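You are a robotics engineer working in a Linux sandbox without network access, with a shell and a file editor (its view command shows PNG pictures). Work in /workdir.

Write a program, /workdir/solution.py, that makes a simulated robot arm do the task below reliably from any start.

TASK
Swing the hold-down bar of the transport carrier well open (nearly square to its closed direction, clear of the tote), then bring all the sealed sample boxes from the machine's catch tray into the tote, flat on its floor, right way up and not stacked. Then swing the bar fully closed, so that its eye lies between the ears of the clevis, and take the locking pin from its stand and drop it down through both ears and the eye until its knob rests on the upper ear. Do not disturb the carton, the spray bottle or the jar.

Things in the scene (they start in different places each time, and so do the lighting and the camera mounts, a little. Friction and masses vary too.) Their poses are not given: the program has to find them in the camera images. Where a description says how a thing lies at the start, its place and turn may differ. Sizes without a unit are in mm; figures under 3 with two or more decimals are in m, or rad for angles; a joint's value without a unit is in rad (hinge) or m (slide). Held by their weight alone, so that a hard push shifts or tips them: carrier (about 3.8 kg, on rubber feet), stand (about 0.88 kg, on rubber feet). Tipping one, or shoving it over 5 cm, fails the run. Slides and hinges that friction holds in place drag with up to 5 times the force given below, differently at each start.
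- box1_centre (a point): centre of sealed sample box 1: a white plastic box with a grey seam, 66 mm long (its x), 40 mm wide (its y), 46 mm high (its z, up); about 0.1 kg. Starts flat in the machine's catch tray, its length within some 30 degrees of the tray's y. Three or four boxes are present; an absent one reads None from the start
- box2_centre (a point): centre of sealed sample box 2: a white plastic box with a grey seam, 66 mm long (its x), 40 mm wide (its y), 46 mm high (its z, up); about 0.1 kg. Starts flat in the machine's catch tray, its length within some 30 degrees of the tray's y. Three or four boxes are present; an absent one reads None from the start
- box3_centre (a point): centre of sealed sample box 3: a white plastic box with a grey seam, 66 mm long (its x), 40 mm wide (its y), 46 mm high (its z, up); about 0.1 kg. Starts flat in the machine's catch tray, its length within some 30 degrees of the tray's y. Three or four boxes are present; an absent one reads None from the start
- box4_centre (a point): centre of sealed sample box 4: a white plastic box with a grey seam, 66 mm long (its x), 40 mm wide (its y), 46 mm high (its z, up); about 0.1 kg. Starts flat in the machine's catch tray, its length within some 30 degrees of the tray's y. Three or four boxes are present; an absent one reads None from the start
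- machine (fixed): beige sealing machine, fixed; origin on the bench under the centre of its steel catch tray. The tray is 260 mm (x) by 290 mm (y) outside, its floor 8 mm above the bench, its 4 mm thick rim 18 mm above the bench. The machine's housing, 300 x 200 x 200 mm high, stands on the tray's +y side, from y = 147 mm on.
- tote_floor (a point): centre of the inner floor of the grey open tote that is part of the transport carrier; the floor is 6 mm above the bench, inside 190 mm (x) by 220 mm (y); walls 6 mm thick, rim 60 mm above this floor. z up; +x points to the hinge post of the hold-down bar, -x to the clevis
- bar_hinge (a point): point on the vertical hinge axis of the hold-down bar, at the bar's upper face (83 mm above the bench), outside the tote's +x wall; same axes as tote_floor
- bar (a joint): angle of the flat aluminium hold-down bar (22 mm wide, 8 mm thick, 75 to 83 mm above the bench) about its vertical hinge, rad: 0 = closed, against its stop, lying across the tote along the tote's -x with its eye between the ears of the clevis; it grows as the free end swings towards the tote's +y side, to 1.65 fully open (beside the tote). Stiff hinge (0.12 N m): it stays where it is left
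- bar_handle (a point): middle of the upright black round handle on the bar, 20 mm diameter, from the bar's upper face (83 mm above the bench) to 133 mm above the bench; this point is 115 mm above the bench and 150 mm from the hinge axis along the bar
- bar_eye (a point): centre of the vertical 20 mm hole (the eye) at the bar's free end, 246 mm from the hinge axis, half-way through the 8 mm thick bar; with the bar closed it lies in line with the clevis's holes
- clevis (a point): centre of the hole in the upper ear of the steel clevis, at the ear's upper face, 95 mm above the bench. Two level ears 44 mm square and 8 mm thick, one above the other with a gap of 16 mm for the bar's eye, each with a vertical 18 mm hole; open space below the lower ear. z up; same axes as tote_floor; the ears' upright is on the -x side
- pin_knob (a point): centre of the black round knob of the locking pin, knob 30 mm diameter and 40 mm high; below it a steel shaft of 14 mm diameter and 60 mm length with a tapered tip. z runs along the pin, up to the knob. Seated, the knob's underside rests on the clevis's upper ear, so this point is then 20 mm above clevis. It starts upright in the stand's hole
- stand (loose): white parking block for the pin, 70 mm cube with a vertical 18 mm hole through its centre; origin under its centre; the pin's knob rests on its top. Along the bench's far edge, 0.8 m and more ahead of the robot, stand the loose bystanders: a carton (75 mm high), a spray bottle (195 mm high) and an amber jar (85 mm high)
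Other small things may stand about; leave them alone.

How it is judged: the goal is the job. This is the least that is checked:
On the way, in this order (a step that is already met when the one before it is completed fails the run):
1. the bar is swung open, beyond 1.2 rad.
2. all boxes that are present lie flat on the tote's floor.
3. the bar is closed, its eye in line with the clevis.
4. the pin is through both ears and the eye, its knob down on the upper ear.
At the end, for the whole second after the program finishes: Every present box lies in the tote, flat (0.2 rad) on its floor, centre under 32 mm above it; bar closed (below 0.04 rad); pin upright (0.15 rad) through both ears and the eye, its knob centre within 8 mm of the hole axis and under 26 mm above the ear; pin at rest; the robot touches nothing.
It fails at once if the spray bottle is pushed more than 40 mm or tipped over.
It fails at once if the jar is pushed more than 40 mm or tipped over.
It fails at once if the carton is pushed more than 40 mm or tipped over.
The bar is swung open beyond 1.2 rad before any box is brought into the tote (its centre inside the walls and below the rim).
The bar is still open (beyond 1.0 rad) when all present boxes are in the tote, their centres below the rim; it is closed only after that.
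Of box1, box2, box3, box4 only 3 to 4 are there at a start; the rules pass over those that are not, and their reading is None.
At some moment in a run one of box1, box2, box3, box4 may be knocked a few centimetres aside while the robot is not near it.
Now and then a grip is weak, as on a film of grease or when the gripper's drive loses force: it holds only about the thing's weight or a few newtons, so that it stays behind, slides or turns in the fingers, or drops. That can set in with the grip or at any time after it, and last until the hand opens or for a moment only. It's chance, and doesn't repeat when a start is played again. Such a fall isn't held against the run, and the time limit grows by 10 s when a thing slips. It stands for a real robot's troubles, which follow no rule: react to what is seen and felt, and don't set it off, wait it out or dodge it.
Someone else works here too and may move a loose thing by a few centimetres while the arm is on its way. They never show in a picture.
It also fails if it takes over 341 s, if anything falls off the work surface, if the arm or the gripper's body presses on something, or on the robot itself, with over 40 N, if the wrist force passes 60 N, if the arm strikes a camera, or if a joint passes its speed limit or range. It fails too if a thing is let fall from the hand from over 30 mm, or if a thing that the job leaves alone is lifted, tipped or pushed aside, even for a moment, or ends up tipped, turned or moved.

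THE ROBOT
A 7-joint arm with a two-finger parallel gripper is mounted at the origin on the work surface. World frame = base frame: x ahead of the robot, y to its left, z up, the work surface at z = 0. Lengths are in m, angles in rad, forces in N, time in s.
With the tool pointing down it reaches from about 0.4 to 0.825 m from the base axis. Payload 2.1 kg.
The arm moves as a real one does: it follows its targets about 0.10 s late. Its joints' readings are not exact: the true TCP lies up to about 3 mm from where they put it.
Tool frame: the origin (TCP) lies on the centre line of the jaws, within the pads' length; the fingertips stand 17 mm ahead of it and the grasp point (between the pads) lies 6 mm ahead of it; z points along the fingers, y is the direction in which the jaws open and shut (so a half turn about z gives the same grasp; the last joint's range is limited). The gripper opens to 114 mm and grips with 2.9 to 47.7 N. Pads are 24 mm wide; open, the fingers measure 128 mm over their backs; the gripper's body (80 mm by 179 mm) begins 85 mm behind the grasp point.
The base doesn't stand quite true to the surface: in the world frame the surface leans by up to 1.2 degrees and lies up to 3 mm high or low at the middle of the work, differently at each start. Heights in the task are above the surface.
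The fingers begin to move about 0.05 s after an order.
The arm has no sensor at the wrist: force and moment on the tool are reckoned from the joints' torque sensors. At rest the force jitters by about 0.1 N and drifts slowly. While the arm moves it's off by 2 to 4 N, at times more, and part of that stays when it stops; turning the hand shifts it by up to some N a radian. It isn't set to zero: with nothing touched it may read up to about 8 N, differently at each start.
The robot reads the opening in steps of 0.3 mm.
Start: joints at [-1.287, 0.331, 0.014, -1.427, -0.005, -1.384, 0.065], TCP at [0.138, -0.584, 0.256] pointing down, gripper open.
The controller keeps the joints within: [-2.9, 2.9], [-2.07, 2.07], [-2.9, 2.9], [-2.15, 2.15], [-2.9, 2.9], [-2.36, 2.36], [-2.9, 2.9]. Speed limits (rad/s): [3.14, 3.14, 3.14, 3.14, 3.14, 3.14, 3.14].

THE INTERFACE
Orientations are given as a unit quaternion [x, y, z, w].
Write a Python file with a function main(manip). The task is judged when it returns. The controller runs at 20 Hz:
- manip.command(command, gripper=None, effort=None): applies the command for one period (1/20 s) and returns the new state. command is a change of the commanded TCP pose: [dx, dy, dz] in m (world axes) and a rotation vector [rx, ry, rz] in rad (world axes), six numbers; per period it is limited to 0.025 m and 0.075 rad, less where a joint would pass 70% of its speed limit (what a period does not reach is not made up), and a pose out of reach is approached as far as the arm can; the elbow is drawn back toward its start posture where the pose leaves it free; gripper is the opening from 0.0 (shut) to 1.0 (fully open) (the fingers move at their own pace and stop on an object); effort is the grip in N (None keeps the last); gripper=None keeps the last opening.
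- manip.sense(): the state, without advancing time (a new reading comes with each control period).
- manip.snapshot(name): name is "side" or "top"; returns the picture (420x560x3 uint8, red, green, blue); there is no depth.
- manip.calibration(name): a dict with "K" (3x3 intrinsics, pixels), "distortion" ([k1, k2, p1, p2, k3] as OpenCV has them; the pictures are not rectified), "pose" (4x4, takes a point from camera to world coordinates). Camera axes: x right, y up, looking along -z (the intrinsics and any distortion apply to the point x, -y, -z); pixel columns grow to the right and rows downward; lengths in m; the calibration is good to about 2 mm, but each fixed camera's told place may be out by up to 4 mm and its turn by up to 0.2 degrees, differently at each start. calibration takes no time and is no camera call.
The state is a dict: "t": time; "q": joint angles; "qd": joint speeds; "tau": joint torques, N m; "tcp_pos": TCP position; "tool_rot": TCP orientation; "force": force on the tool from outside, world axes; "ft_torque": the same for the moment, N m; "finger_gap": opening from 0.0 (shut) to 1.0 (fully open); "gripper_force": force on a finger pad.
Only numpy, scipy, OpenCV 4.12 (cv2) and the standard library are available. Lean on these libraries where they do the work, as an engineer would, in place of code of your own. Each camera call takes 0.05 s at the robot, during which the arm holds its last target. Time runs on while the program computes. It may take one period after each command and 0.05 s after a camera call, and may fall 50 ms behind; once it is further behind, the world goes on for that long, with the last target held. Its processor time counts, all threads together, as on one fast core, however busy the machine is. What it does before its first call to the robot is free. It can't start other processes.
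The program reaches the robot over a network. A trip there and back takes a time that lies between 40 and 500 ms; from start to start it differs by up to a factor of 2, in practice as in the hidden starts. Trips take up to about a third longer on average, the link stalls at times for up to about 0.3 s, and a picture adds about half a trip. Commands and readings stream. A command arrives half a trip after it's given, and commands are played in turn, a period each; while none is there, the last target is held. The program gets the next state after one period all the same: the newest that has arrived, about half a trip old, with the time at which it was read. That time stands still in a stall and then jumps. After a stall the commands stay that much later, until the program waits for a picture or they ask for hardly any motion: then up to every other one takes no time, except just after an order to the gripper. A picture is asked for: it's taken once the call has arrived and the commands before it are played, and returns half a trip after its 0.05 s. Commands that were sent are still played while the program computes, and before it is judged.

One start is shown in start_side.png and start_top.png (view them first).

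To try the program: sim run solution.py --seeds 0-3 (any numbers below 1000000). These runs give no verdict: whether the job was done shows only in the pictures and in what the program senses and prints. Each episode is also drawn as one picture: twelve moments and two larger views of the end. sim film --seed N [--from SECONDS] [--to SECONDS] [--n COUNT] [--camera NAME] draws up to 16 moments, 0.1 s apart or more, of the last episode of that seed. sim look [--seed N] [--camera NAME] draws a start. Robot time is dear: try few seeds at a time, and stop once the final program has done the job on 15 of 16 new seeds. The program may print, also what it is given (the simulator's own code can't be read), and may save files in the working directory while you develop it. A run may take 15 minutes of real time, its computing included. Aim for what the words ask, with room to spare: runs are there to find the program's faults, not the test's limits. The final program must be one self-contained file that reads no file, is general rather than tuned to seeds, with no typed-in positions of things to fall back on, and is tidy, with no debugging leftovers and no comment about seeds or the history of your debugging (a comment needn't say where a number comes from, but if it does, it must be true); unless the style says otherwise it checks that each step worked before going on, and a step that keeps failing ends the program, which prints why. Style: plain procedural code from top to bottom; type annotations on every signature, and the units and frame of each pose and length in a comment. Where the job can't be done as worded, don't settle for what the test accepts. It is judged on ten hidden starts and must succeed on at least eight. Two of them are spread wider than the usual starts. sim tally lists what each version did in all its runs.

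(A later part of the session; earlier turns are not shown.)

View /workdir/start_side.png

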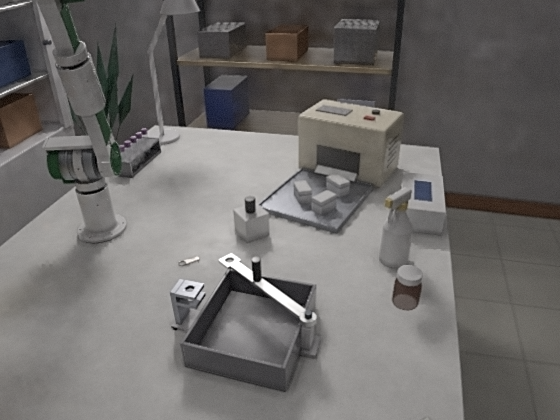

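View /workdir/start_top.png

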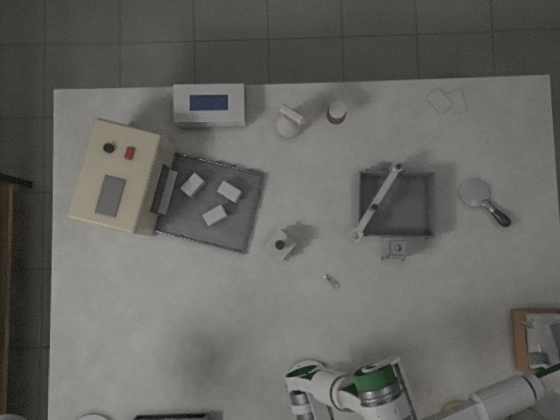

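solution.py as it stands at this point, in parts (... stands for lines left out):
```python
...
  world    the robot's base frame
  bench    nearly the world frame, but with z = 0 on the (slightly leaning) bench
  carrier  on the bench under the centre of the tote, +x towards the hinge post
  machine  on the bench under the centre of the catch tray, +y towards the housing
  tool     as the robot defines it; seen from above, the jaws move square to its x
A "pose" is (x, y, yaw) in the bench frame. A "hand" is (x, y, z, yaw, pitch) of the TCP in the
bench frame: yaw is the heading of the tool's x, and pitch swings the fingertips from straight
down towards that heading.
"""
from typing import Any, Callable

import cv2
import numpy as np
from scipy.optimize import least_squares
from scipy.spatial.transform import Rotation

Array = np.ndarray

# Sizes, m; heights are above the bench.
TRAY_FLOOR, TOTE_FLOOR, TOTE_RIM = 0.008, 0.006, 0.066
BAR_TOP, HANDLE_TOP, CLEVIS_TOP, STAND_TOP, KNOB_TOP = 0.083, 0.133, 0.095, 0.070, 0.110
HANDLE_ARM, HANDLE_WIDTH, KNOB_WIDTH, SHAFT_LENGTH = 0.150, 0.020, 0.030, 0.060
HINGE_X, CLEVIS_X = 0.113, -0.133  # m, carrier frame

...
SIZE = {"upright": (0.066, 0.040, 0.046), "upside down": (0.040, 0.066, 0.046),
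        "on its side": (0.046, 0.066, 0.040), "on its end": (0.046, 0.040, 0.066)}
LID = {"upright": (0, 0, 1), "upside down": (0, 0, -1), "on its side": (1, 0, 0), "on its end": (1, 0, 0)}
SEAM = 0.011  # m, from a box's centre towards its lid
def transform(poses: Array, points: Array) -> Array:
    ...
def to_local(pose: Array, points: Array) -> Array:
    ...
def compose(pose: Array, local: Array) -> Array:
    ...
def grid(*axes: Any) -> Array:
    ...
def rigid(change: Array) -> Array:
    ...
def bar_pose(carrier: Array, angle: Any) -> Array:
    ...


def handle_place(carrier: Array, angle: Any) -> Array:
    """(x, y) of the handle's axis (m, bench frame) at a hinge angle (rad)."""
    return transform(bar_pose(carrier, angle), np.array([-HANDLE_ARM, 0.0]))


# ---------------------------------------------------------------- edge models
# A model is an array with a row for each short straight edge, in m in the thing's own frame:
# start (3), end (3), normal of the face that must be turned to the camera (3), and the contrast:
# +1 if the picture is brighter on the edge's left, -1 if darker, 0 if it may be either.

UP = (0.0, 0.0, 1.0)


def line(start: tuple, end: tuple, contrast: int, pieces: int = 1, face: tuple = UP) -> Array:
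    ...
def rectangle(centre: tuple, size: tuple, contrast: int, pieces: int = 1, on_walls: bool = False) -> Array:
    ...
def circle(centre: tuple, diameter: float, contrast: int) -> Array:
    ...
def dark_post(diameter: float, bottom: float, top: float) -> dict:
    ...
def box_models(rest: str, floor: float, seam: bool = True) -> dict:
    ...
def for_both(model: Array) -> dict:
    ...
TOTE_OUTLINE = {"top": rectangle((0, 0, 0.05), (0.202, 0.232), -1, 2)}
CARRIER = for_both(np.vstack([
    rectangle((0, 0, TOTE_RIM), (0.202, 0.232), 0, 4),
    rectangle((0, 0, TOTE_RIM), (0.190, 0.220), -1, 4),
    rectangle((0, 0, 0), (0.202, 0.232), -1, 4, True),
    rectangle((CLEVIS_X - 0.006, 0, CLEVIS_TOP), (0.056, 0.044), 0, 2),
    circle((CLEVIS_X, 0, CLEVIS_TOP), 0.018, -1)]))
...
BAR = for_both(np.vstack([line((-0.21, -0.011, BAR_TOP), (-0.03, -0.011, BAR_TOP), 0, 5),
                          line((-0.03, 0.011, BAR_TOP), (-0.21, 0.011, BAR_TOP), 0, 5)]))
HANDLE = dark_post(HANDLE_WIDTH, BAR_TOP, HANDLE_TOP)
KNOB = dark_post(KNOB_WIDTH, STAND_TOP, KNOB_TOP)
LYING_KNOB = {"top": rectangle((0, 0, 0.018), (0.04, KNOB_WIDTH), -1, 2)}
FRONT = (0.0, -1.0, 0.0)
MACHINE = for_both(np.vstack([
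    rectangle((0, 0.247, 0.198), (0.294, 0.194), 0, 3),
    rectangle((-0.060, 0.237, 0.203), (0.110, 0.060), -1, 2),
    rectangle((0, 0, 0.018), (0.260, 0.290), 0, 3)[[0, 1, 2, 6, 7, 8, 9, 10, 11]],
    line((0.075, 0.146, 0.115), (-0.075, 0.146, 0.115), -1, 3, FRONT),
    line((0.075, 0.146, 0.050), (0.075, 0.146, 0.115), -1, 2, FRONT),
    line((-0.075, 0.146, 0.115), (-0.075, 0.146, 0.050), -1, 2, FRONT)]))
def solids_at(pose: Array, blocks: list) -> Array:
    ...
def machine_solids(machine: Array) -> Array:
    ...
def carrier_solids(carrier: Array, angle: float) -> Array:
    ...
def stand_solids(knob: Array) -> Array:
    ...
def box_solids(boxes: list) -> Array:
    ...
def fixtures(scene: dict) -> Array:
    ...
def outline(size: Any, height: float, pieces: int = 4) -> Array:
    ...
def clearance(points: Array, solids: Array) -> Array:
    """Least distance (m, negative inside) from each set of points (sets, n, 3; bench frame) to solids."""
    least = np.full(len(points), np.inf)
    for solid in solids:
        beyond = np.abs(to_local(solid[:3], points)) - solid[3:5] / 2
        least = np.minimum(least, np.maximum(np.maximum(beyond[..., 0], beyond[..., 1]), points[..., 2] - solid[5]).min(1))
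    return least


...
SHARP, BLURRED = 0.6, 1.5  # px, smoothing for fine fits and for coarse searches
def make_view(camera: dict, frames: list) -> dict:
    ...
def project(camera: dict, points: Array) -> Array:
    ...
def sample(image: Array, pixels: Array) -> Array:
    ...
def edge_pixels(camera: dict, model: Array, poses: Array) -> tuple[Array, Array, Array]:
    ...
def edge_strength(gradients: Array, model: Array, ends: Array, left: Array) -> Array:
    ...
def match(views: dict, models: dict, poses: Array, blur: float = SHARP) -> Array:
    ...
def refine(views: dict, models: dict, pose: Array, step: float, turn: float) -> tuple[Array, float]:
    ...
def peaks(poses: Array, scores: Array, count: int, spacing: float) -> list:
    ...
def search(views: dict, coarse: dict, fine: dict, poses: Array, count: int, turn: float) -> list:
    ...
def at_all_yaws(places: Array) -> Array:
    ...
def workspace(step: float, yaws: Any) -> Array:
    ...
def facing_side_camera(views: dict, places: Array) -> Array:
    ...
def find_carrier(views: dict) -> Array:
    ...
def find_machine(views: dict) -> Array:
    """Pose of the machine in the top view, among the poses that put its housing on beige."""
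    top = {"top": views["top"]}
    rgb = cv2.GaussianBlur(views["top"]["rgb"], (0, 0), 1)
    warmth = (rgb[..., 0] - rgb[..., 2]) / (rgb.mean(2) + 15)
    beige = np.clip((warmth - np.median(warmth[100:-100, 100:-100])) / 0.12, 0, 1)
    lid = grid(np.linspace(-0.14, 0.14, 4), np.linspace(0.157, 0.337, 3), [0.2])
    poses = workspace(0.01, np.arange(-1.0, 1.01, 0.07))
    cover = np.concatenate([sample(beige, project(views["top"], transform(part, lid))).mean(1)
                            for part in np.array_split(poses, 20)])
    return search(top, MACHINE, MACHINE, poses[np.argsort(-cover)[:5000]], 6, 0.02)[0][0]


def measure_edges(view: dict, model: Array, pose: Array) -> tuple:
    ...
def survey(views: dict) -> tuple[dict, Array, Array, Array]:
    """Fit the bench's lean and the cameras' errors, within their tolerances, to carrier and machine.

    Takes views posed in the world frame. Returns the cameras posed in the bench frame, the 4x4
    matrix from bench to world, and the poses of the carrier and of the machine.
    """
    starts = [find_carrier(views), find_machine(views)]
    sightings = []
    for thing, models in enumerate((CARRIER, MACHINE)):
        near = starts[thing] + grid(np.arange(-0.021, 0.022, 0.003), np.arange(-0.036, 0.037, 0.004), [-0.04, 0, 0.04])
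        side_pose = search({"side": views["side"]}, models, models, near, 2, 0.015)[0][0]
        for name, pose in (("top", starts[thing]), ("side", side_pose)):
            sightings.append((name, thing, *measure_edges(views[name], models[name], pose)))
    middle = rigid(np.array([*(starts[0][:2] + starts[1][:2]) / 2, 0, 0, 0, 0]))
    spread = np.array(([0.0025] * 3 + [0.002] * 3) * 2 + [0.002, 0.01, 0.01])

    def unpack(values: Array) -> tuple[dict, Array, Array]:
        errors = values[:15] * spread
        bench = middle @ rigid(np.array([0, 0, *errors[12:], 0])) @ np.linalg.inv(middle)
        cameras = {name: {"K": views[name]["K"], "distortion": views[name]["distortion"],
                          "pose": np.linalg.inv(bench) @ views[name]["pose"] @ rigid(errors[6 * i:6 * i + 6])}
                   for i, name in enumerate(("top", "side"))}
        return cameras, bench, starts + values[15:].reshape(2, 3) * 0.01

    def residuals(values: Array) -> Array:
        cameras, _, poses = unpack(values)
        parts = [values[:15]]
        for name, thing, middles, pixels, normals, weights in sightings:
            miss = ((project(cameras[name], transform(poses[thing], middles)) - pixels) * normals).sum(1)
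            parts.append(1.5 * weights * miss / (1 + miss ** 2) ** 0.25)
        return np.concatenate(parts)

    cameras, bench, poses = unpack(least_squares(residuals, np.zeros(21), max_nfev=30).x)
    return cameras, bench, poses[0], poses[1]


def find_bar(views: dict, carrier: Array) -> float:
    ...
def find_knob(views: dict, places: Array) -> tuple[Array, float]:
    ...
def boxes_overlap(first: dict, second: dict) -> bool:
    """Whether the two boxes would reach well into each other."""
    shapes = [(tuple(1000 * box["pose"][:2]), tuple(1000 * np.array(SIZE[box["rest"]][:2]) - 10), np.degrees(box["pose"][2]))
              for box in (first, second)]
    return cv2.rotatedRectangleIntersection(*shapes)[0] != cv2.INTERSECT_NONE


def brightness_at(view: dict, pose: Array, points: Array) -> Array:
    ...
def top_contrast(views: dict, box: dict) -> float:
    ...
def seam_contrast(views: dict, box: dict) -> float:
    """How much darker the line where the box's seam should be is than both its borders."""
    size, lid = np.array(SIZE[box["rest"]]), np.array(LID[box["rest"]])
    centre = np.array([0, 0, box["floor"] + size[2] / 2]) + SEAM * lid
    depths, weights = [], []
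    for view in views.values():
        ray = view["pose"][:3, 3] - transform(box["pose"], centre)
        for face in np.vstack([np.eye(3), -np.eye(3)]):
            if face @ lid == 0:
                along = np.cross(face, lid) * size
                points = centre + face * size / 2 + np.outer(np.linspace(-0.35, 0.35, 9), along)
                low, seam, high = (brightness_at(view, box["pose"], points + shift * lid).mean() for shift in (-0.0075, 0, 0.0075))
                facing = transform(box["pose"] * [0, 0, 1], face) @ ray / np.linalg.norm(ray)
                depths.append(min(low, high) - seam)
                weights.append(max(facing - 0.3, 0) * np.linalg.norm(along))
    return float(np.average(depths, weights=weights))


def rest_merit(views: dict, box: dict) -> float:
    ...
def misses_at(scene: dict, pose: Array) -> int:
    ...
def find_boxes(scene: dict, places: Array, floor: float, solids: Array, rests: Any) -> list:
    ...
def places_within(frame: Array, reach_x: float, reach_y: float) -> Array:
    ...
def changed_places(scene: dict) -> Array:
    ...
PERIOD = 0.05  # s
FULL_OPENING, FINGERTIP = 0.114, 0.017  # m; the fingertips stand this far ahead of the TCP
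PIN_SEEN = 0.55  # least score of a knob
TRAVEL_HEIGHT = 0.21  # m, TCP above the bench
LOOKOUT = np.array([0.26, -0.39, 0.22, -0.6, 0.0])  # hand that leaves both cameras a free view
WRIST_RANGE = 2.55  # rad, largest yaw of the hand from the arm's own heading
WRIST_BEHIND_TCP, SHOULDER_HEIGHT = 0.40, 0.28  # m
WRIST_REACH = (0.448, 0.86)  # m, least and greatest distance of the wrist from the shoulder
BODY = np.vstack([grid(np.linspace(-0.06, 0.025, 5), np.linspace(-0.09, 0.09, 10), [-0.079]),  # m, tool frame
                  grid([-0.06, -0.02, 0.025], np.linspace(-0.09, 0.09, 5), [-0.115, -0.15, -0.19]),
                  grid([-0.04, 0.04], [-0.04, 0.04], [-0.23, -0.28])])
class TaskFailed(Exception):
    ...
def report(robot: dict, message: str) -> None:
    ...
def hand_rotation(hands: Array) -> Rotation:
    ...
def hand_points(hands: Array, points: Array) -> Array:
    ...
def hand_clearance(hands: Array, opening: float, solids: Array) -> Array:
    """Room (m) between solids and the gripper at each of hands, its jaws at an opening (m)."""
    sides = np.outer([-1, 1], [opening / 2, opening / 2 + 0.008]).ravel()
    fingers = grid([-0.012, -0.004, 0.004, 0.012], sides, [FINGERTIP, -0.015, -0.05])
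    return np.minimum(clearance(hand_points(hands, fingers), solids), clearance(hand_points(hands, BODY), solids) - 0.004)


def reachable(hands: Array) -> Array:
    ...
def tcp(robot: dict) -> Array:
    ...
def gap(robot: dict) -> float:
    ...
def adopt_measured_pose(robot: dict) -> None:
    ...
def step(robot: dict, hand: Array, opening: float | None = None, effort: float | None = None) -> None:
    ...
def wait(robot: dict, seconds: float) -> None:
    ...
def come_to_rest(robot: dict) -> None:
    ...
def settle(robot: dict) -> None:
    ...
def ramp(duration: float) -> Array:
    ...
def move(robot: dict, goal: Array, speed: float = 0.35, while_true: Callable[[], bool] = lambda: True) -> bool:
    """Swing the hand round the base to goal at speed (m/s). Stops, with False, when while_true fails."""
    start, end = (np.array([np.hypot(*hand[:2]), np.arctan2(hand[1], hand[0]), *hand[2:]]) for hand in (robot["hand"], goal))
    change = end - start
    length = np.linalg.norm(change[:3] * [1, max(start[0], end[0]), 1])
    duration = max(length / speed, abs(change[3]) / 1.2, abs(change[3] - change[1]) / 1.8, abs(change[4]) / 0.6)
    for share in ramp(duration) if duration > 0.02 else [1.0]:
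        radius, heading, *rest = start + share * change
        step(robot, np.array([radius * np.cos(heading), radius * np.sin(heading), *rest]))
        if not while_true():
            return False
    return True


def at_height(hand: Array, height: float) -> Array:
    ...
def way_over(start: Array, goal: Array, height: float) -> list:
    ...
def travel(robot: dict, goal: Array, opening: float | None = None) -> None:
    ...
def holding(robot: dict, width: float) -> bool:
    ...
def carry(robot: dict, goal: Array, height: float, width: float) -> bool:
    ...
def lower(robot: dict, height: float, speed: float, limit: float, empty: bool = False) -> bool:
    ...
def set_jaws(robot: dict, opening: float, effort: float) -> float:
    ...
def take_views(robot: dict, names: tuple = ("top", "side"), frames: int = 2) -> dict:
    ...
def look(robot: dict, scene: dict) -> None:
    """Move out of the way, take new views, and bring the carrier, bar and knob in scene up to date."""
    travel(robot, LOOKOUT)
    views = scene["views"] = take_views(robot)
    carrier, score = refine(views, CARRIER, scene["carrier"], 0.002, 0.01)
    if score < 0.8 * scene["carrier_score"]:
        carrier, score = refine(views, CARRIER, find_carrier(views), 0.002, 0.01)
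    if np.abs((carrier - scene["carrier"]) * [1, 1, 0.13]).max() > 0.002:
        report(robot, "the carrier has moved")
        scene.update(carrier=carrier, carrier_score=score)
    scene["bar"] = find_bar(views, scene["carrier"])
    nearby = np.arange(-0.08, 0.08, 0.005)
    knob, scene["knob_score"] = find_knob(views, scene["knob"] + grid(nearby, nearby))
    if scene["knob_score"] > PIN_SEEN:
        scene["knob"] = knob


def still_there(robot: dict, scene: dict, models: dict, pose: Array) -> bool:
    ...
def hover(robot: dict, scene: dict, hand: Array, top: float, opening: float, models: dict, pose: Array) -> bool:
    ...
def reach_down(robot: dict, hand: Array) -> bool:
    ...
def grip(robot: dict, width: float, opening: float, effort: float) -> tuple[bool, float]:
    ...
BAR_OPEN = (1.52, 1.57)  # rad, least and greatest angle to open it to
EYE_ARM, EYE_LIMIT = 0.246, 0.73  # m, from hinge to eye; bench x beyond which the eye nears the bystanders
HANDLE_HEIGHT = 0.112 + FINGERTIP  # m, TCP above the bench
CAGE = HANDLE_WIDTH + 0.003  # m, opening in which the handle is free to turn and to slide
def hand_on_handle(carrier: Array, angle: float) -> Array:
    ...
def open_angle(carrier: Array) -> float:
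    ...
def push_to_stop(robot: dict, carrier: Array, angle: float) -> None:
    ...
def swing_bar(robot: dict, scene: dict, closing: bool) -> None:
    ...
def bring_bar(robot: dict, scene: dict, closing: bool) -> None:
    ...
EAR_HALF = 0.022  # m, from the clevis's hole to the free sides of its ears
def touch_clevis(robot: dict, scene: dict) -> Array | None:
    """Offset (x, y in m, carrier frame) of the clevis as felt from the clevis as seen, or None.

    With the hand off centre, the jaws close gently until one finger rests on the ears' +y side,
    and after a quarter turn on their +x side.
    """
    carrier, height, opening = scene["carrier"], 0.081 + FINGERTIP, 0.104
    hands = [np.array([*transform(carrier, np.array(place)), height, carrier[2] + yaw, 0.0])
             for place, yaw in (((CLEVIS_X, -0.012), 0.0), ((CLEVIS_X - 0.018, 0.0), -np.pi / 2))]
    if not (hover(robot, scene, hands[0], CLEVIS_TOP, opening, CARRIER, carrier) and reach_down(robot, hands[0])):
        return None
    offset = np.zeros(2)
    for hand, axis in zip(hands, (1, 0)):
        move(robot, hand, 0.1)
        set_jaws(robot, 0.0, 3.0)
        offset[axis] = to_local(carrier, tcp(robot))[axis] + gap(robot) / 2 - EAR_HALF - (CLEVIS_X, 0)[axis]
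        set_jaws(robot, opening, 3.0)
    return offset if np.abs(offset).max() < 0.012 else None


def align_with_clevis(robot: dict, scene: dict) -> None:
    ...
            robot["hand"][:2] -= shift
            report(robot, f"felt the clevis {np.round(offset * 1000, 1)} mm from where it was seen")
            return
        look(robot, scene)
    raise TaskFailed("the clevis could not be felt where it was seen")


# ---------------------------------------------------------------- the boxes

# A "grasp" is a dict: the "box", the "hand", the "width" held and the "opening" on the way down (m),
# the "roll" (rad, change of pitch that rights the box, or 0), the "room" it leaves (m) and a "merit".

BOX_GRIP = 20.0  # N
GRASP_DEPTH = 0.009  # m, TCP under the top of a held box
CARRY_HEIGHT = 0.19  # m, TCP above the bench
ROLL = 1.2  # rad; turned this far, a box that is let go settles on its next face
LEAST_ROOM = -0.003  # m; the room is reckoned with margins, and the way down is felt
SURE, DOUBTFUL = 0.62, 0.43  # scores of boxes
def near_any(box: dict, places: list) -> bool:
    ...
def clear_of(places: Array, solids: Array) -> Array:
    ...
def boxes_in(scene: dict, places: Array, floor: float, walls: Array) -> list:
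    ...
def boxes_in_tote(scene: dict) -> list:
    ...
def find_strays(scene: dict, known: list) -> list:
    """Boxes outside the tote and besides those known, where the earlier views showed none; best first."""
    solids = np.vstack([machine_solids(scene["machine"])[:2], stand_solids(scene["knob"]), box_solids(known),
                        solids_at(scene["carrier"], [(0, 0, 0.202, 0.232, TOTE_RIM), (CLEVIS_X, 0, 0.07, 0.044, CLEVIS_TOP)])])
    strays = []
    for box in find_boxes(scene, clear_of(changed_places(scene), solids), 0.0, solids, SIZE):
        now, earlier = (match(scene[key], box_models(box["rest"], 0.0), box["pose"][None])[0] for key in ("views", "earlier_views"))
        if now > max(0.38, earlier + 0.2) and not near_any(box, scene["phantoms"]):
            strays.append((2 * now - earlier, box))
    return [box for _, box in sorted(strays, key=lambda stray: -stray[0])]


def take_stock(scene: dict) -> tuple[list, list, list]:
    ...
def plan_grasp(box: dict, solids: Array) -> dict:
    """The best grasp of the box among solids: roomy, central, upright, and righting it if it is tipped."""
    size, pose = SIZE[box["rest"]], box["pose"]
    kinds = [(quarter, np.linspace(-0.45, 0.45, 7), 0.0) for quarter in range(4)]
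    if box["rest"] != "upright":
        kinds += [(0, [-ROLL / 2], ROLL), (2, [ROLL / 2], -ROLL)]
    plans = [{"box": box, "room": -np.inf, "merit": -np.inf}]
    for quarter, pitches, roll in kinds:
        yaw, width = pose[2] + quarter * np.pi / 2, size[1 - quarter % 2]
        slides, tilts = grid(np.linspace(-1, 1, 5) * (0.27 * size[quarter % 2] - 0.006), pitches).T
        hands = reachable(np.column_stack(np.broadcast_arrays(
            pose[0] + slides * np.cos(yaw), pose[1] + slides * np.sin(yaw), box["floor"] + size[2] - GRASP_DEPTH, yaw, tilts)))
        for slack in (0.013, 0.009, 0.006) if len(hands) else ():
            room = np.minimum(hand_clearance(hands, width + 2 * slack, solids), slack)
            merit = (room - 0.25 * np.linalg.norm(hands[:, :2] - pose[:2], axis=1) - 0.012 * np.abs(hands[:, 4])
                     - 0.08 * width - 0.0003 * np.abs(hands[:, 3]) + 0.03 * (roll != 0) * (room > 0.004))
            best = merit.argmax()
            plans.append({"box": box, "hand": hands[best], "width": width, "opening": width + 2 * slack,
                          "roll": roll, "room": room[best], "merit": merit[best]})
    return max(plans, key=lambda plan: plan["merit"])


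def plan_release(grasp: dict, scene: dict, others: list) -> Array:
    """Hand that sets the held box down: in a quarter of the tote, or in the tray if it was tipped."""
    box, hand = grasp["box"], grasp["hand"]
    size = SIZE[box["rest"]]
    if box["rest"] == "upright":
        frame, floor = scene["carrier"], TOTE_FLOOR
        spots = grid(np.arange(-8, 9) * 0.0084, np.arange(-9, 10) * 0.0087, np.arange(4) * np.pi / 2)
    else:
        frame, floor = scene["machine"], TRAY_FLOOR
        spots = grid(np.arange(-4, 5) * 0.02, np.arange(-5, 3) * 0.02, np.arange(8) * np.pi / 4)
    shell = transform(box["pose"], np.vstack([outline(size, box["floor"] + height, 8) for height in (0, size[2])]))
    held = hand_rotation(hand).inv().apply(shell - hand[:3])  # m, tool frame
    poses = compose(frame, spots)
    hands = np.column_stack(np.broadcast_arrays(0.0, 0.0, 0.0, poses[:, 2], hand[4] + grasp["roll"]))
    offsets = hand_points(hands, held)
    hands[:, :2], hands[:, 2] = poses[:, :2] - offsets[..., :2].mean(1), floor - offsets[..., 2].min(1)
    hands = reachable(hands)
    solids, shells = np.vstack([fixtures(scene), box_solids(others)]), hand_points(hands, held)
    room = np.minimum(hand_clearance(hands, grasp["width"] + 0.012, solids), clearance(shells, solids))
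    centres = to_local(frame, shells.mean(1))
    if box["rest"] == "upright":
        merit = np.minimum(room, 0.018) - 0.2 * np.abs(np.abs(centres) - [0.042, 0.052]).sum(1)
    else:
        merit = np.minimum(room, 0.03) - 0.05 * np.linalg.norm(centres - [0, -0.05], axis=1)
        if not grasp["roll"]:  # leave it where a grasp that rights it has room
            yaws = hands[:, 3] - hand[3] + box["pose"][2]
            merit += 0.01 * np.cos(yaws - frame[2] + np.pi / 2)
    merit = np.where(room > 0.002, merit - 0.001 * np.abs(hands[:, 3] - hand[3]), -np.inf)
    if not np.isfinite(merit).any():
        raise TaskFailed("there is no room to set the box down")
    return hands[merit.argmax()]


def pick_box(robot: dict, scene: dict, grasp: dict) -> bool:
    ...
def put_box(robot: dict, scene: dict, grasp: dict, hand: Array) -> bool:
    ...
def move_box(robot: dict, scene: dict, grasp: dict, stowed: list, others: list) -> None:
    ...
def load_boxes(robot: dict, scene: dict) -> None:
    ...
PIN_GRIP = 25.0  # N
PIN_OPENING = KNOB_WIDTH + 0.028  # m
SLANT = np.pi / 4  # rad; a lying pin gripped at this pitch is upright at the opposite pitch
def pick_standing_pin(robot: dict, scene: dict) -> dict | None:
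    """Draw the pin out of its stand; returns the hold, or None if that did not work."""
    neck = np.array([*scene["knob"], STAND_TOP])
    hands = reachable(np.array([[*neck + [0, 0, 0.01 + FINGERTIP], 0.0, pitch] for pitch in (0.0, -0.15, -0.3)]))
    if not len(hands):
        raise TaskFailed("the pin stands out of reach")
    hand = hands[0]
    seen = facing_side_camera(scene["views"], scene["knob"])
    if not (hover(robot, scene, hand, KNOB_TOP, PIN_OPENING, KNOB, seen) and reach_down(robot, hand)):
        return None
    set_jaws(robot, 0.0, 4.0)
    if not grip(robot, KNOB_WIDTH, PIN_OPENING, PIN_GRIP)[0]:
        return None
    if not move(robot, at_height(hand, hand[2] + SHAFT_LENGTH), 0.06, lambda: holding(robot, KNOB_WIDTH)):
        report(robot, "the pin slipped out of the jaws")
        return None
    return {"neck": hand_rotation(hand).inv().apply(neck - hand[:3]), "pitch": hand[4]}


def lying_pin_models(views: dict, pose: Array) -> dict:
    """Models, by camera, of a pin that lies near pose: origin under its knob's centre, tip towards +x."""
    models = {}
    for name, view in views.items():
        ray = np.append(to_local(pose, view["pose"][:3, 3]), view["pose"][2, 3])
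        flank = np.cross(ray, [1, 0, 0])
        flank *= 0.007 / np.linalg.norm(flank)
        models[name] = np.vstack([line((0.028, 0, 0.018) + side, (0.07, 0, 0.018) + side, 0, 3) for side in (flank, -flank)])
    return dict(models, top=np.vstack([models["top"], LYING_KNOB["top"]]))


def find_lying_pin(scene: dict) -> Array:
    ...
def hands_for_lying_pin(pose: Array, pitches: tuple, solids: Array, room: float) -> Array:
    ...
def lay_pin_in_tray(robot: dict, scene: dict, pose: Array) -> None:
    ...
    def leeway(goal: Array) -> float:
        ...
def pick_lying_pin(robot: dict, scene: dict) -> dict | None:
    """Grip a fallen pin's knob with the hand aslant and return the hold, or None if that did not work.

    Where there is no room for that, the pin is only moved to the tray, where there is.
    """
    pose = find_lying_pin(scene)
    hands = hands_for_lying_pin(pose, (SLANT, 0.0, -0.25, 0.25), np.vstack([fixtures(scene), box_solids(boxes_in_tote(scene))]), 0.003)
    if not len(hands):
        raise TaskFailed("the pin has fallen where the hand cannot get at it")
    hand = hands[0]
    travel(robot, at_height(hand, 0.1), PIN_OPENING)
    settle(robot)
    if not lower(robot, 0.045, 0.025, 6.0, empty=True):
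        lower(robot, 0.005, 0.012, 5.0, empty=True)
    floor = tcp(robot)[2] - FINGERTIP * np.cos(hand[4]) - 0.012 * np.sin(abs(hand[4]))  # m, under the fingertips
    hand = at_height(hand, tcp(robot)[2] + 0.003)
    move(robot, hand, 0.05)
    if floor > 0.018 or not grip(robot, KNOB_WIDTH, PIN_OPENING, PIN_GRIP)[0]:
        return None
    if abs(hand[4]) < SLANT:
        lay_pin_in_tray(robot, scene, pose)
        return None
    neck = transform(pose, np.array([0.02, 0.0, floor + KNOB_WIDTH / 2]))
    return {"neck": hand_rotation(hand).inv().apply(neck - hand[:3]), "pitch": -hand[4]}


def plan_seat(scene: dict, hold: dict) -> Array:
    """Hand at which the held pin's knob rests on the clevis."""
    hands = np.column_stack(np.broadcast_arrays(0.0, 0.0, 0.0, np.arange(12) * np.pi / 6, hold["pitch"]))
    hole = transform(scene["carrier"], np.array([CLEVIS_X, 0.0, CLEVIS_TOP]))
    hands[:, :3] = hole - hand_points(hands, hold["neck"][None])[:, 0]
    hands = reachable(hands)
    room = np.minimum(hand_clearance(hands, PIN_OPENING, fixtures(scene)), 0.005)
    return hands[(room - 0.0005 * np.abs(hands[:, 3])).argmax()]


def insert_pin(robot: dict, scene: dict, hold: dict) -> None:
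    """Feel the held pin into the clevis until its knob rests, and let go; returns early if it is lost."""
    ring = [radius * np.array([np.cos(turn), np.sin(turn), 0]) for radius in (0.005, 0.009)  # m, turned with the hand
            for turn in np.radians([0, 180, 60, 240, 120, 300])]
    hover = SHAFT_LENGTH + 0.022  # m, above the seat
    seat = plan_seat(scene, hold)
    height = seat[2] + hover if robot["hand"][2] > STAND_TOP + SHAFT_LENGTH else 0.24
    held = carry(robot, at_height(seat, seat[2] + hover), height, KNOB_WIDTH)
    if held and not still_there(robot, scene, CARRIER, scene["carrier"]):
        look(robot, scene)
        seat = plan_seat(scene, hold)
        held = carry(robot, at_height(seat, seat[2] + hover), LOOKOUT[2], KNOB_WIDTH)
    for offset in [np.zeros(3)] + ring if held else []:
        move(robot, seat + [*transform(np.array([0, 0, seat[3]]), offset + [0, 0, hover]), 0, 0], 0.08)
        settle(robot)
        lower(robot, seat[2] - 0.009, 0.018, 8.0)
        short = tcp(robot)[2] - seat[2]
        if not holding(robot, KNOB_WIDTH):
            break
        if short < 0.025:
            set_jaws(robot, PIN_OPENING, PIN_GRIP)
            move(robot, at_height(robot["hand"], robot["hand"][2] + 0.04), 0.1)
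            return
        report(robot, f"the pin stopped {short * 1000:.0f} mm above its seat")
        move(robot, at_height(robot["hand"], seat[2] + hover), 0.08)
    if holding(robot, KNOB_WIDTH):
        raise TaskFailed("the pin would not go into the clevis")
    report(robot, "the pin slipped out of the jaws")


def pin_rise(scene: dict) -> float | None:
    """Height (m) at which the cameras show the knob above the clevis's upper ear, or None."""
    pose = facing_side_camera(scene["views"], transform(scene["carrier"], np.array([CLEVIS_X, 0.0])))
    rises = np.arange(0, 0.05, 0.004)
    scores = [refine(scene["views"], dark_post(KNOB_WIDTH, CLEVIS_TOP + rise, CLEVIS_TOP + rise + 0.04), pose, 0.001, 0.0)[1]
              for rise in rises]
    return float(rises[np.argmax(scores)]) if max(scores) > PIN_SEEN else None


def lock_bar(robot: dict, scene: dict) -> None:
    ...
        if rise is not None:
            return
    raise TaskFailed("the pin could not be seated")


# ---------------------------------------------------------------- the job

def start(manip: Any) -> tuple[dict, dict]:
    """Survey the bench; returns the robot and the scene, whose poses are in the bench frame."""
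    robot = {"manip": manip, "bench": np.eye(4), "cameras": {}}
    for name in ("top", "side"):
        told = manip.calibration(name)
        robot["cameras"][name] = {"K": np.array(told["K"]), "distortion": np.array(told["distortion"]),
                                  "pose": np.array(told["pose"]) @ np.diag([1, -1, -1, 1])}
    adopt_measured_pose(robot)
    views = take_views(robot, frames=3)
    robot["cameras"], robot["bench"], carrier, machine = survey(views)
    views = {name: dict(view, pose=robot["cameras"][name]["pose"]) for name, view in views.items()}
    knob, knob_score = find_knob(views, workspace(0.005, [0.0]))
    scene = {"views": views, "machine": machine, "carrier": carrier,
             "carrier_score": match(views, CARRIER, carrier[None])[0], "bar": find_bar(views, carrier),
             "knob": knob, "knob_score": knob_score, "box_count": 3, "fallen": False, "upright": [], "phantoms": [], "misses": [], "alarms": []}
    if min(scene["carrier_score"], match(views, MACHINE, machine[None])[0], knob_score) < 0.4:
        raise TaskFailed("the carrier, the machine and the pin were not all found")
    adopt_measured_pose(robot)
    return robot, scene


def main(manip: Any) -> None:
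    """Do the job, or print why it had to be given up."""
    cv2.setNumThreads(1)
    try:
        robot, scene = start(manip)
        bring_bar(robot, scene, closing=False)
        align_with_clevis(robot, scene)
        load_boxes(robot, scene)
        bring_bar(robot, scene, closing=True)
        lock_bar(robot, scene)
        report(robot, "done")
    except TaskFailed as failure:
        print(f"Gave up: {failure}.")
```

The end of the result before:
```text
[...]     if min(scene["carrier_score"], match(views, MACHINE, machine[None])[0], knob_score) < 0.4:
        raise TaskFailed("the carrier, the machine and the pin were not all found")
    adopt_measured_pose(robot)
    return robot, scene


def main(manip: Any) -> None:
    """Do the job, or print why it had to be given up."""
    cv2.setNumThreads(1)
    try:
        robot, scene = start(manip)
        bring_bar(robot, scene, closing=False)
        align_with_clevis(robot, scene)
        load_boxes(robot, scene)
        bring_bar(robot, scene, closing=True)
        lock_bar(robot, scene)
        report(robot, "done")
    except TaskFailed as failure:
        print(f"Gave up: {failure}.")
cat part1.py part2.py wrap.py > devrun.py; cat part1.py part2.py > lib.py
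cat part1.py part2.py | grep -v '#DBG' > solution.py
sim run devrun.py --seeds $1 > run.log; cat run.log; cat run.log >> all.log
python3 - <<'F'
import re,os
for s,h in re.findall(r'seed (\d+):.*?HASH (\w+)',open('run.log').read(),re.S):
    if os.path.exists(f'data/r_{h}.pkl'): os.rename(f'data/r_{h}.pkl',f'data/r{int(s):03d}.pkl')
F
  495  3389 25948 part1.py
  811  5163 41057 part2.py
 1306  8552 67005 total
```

```bash
cd /workdir && cp part1.py part1.bak && cp part2.py part2.bak && python3 - <<'F'
def sub(path, pairs):
    s=open(path).read()
    for a,b in pairs:
        assert s.count(a)==1,(a,s.count(a))
        s=s.replace(a,b)
    open(path,'w').write(s)
sub('part1.py',[
('''down towards that heading.
"""''','''down towards that heading.

The "scene" is a dict of what is known:
  machine, carrier         their poses
  bar, knob                hinge angle (rad); (x, y) of the pin in its stand (m, bench frame)
  *_score                  how well the carrier and the knob were seen, from 0 to 1
  views, earlier_views     the newest views, and those from before the present stage of the job
  box_count, fallen        least number of boxes there are; whether one may have tumbled
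  upright, phantoms        places (m, bench frame) of boxes known to be upright, or not to be there
  misses, alarms           poses where a grasp failed; places (m, bench frame) that seemed changed
"""'''),
('''        least = np.minimum(least, np.maximum(np.maximum(beyond[..., 0], beyond[..., 1]), points[..., 2] - solid[5]).min(1))
''','''        distance = np.maximum(np.maximum(beyond[..., 0], beyond[..., 1]), points[..., 2] - solid[5])
        least = np.minimum(least, distance.min(1))
'''),
('''    spread = np.array(([0.0025] * 3 + [0.002] * 3) * 2 + [0.002, 0.01, 0.01])
''','''    # Likely errors: each camera's place (m) and turn (rad), then the bench's height (m) and lean (rad).
    spread = np.array(([0.0025] * 3 + [0.002] * 3) * 2 + [0.002, 0.01, 0.01])
'''),
('''    for thing, models in enumerate((CARRIER, MACHINE)):
        near = starts[thing] + grid(np.arange(-0.021, 0.022, 0.003), np.arange(-0.036, 0.037, 0.004), [-0.04, 0, 0.04])
        side_pose = search({"side": views["side"]}, models, models, near, 2, 0.015)[0][0]
''','''    shifts = grid(np.arange(-0.021, 0.022, 0.003), np.arange(-0.036, 0.037, 0.004), [-0.04, 0, 0.04])  # m, m, rad
    for thing, models in enumerate((CARRIER, MACHINE)):
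        side_pose = search({"side": views["side"]}, models, models, starts[thing] + shifts, 2, 0.015)[0][0]
'''),
('''    shapes = [(tuple(1000 * box["pose"][:2]), tuple(1000 * np.array(SIZE[box["rest"]][:2]) - 10), np.degrees(box["pose"][2]))
              for box in (first, second)]
''','''    shapes = [(tuple(1000 * solid[:2]), tuple(1000 * solid[3:5] - 10), np.degrees(solid[2]))  # mm, mm, degrees
              for solid in box_solids([first, second])]
'''),
('''                low, seam, high = (brightness_at(view, box["pose"], points + shift * lid).mean() for shift in (-0.0075, 0, 0.0075))
''','''                low, seam, high = (brightness_at(view, box["pose"], points + shift * lid).mean()
                                   for shift in (-0.0075, 0, 0.0075))
'''),
('''# ---------------------------------------------------------------- edge models
''','''# ---------------------------------------------------------------- edge models
'''),
])
sub('part2.py',[
('''    return np.minimum(clearance(hand_points(hands, fingers), solids), clearance(hand_points(hands, BODY), solids) - 0.004)
''','''    return np.minimum(clearance(hand_points(hands, fingers), solids),
                      clearance(hand_points(hands, BODY), solids) - 0.004)
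'''),
('''    start, end = (np.array([np.hypot(*hand[:2]), np.arctan2(hand[1], hand[0]), *hand[2:]]) for hand in (robot["hand"], goal))
''','''    start, end = (np.array([np.hypot(*hand[:2]), np.arctan2(hand[1], hand[0]), *hand[2:]])
                  for hand in (robot["hand"], goal))
'''),
('''# ---------------------------------------------------------------- the boxes

# A''','''# ---------------------------------------------------------------- the boxes
# A'''),
('''    solids = np.vstack([machine_solids(scene["machine"])[:2], stand_solids(scene["knob"]), box_solids(known),
                        solids_at(scene["carrier"], [(0, 0, 0.202, 0.232, TOTE_RIM), (CLEVIS_X, 0, 0.07, 0.044, CLEVIS_TOP)])])
''','''    carrier = solids_at(scene["carrier"], [(0, 0, 0.202, 0.232, TOTE_RIM), (CLEVIS_X, 0, 0.07, 0.044, CLEVIS_TOP)])
    solids = np.vstack([machine_solids(scene["machine"])[:2], stand_solids(scene["knob"]), box_solids(known), carrier])
'''),
('''        now, earlier = (match(scene[key], box_models(box["rest"], 0.0), box["pose"][None])[0] for key in ("views", "earlier_views"))
''','''        now, earlier = (match(scene[key], box_models(box["rest"], 0.0), box["pose"][None])[0]
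                        for key in ("views", "earlier_views"))
'''),
('''        hands = reachable(np.column_stack(np.broadcast_arrays(
            pose[0] + slides * np.cos(yaw), pose[1] + slides * np.sin(yaw), box["floor"] + size[2] - GRASP_DEPTH, yaw, tilts)))
''','''        hands = reachable(np.column_stack(np.broadcast_arrays(
            pose[0] + slides * np.cos(yaw), pose[1] + slides * np.sin(yaw), height, yaw, tilts)))
'''),
('''    size, pose = SIZE[box["rest"]], box["pose"]
    kinds = [(quarter''','''    size, pose = SIZE[box["rest"]], box["pose"]
    height = box["floor"] + size[2] - GRASP_DEPTH  # m, TCP above the bench
    kinds = [(quarter'''),
('''    if box["rest"] == "upright":
        frame, floor = scene["carrier"], TOTE_FLOOR
''','''    if box["rest"] == "upright":  # spots are poses in the carrier's or the machine's frame
        frame, floor = scene["carrier"], TOTE_FLOOR
'''),
('''        models[name] = np.vstack([line((0.028, 0, 0.018) + side, (0.07, 0, 0.018) + side, 0, 3) for side in (flank, -flank)])
''','''        models[name] = np.vstack([line((0.028, 0, 0.018) + side, (0.07, 0, 0.018) + side, 0, 3)
                                  for side in (flank, -flank)])
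'''),
('''    hands = hands_for_lying_pin(pose, (SLANT, 0.0, -0.25, 0.25), np.vstack([fixtures(scene), box_solids(boxes_in_tote(scene))]), 0.003)
''','''    solids = np.vstack([fixtures(scene), box_solids(boxes_in_tote(scene))])
    hands = hands_for_lying_pin(pose, (SLANT, 0.0, -0.25, 0.25), solids, 0.003)
'''),
('''    scores = [refine(scene["views"], dark_post(KNOB_WIDTH, CLEVIS_TOP + rise, CLEVIS_TOP + rise + 0.04), pose, 0.001, 0.0)[1]
              for rise in rises]
''','''    scores = [refine(scene["views"], dark_post(KNOB_WIDTH, neck, neck + 0.04), pose, 0.001, 0.0)[1]
              for neck in CLEVIS_TOP + rises]
'''),
('''"knob_score": knob_score, "box_count": 3, "fallen": False, "upright": [], "phantoms": [], "misses": [], "alarms": []}
''','''"knob_score": knob_score, "box_count": 3, "fallen": False,
             "upright": [], "phantoms": [], "misses": [], "alarms": []}
'''),
('    hover = SHAFT_LENGTH + 0.022  # m, above the seat\n','    lift = SHAFT_LENGTH + 0.022  # m, above the seat\n'),
('height = seat[2] + hover if','height = seat[2] + lift if'),
('at_height(seat, seat[2] + hover), height','at_height(seat, seat[2] + lift), height'),
('at_height(seat, seat[2] + hover), LOOKOUT','at_height(seat, seat[2] + lift), LOOKOUT'),
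('offset + [0, 0, hover])','offset + [0, 0, lift])'),
('at_height(robot["hand"], seat[2] + hover)','at_height(robot["hand"], seat[2] + lift)'),
('def start(manip','def set_up(manip'),('= start(manip)','= set_up(manip)'),
('''    neck = np.array([*scene["knob"], STAND_TOP])
''','''    neck = np.array([*scene["knob"], STAND_TOP])  # m, bench frame
'''),
('''    nearby = np.arange(-0.08, 0.08, 0.005)
''','''    nearby = np.arange(-0.08, 0.08, 0.005)  # m
'''),
('''    lid = grid(np''' if False else '''    carrier, height, opening = scene["carrier"], 0.081 + FINGERTIP, 0.104
''','''    carrier, height, opening = scene["carrier"], 0.081 + FINGERTIP, 0.104  # m: TCP above the bench, jaws
'''),
('''    hole = transform(scene["carrier"], np.array([CLEVIS_X, 0.0, CLEVIS_TOP]))
''','''    hole = transform(scene["carrier"], np.array([CLEVIS_X, 0.0, CLEVIS_TOP]))  # m, bench frame
'''),
('''    neck = transform(pose, np.array([0.02, 0.0, floor + KNOB_WIDTH / 2]))
''','''    neck = transform(pose, np.array([0.02, 0.0, floor + KNOB_WIDTH / 2]))  # m, bench frame
'''),
])
sub('part1.py',[('''np.linspace(0.157, 0.337, 3), [0.2])
''','''np.linspace(0.157, 0.337, 3), [0.2])  # m, machine frame
''')])
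F
cat part1.py part2.py | grep -v '#DBG' > solution.py; awk 'length>120{print FILENAME": "FNR": "length}' solution.py; grep -n 'start(' wrap.py inject.py rep.py; python3 -m pyflakes solution.py 2>&1 | head; cat wrap.py; python3 -c "import solution"
```

```text

_main=main
def main(manip):
    import pickle,hashlib,traceback
    class M:
        log=[];pics=[]
        def command(s,c,gripper=None,effort=None):
            st=manip.command(c,gripper=gripper,effort=effort); s.log.append((c,gripper,effort,st)); return st
        def sense(s): return manip.sense()
        def snapshot(s,n):
            p=manip.snapshot(n); s.pics.append((n,len(s.log),manip.sense()['t'],p)); return p
        def calibration(s,n): return manip.calibration(n)
    m=M(); h=hashlib.md5(manip.calibration('top')['pose'].tobytes()).hexdigest()[:8]; print('HASH',h)
    try: _main(m)
    except Exception: print(traceback.format_exc())
    finally: pickle.dump((m.log,m.pics,{n:manip.calibration(n) for n in('top','side')}),open('data/r_%s.pkl'%h,'wb'))
```

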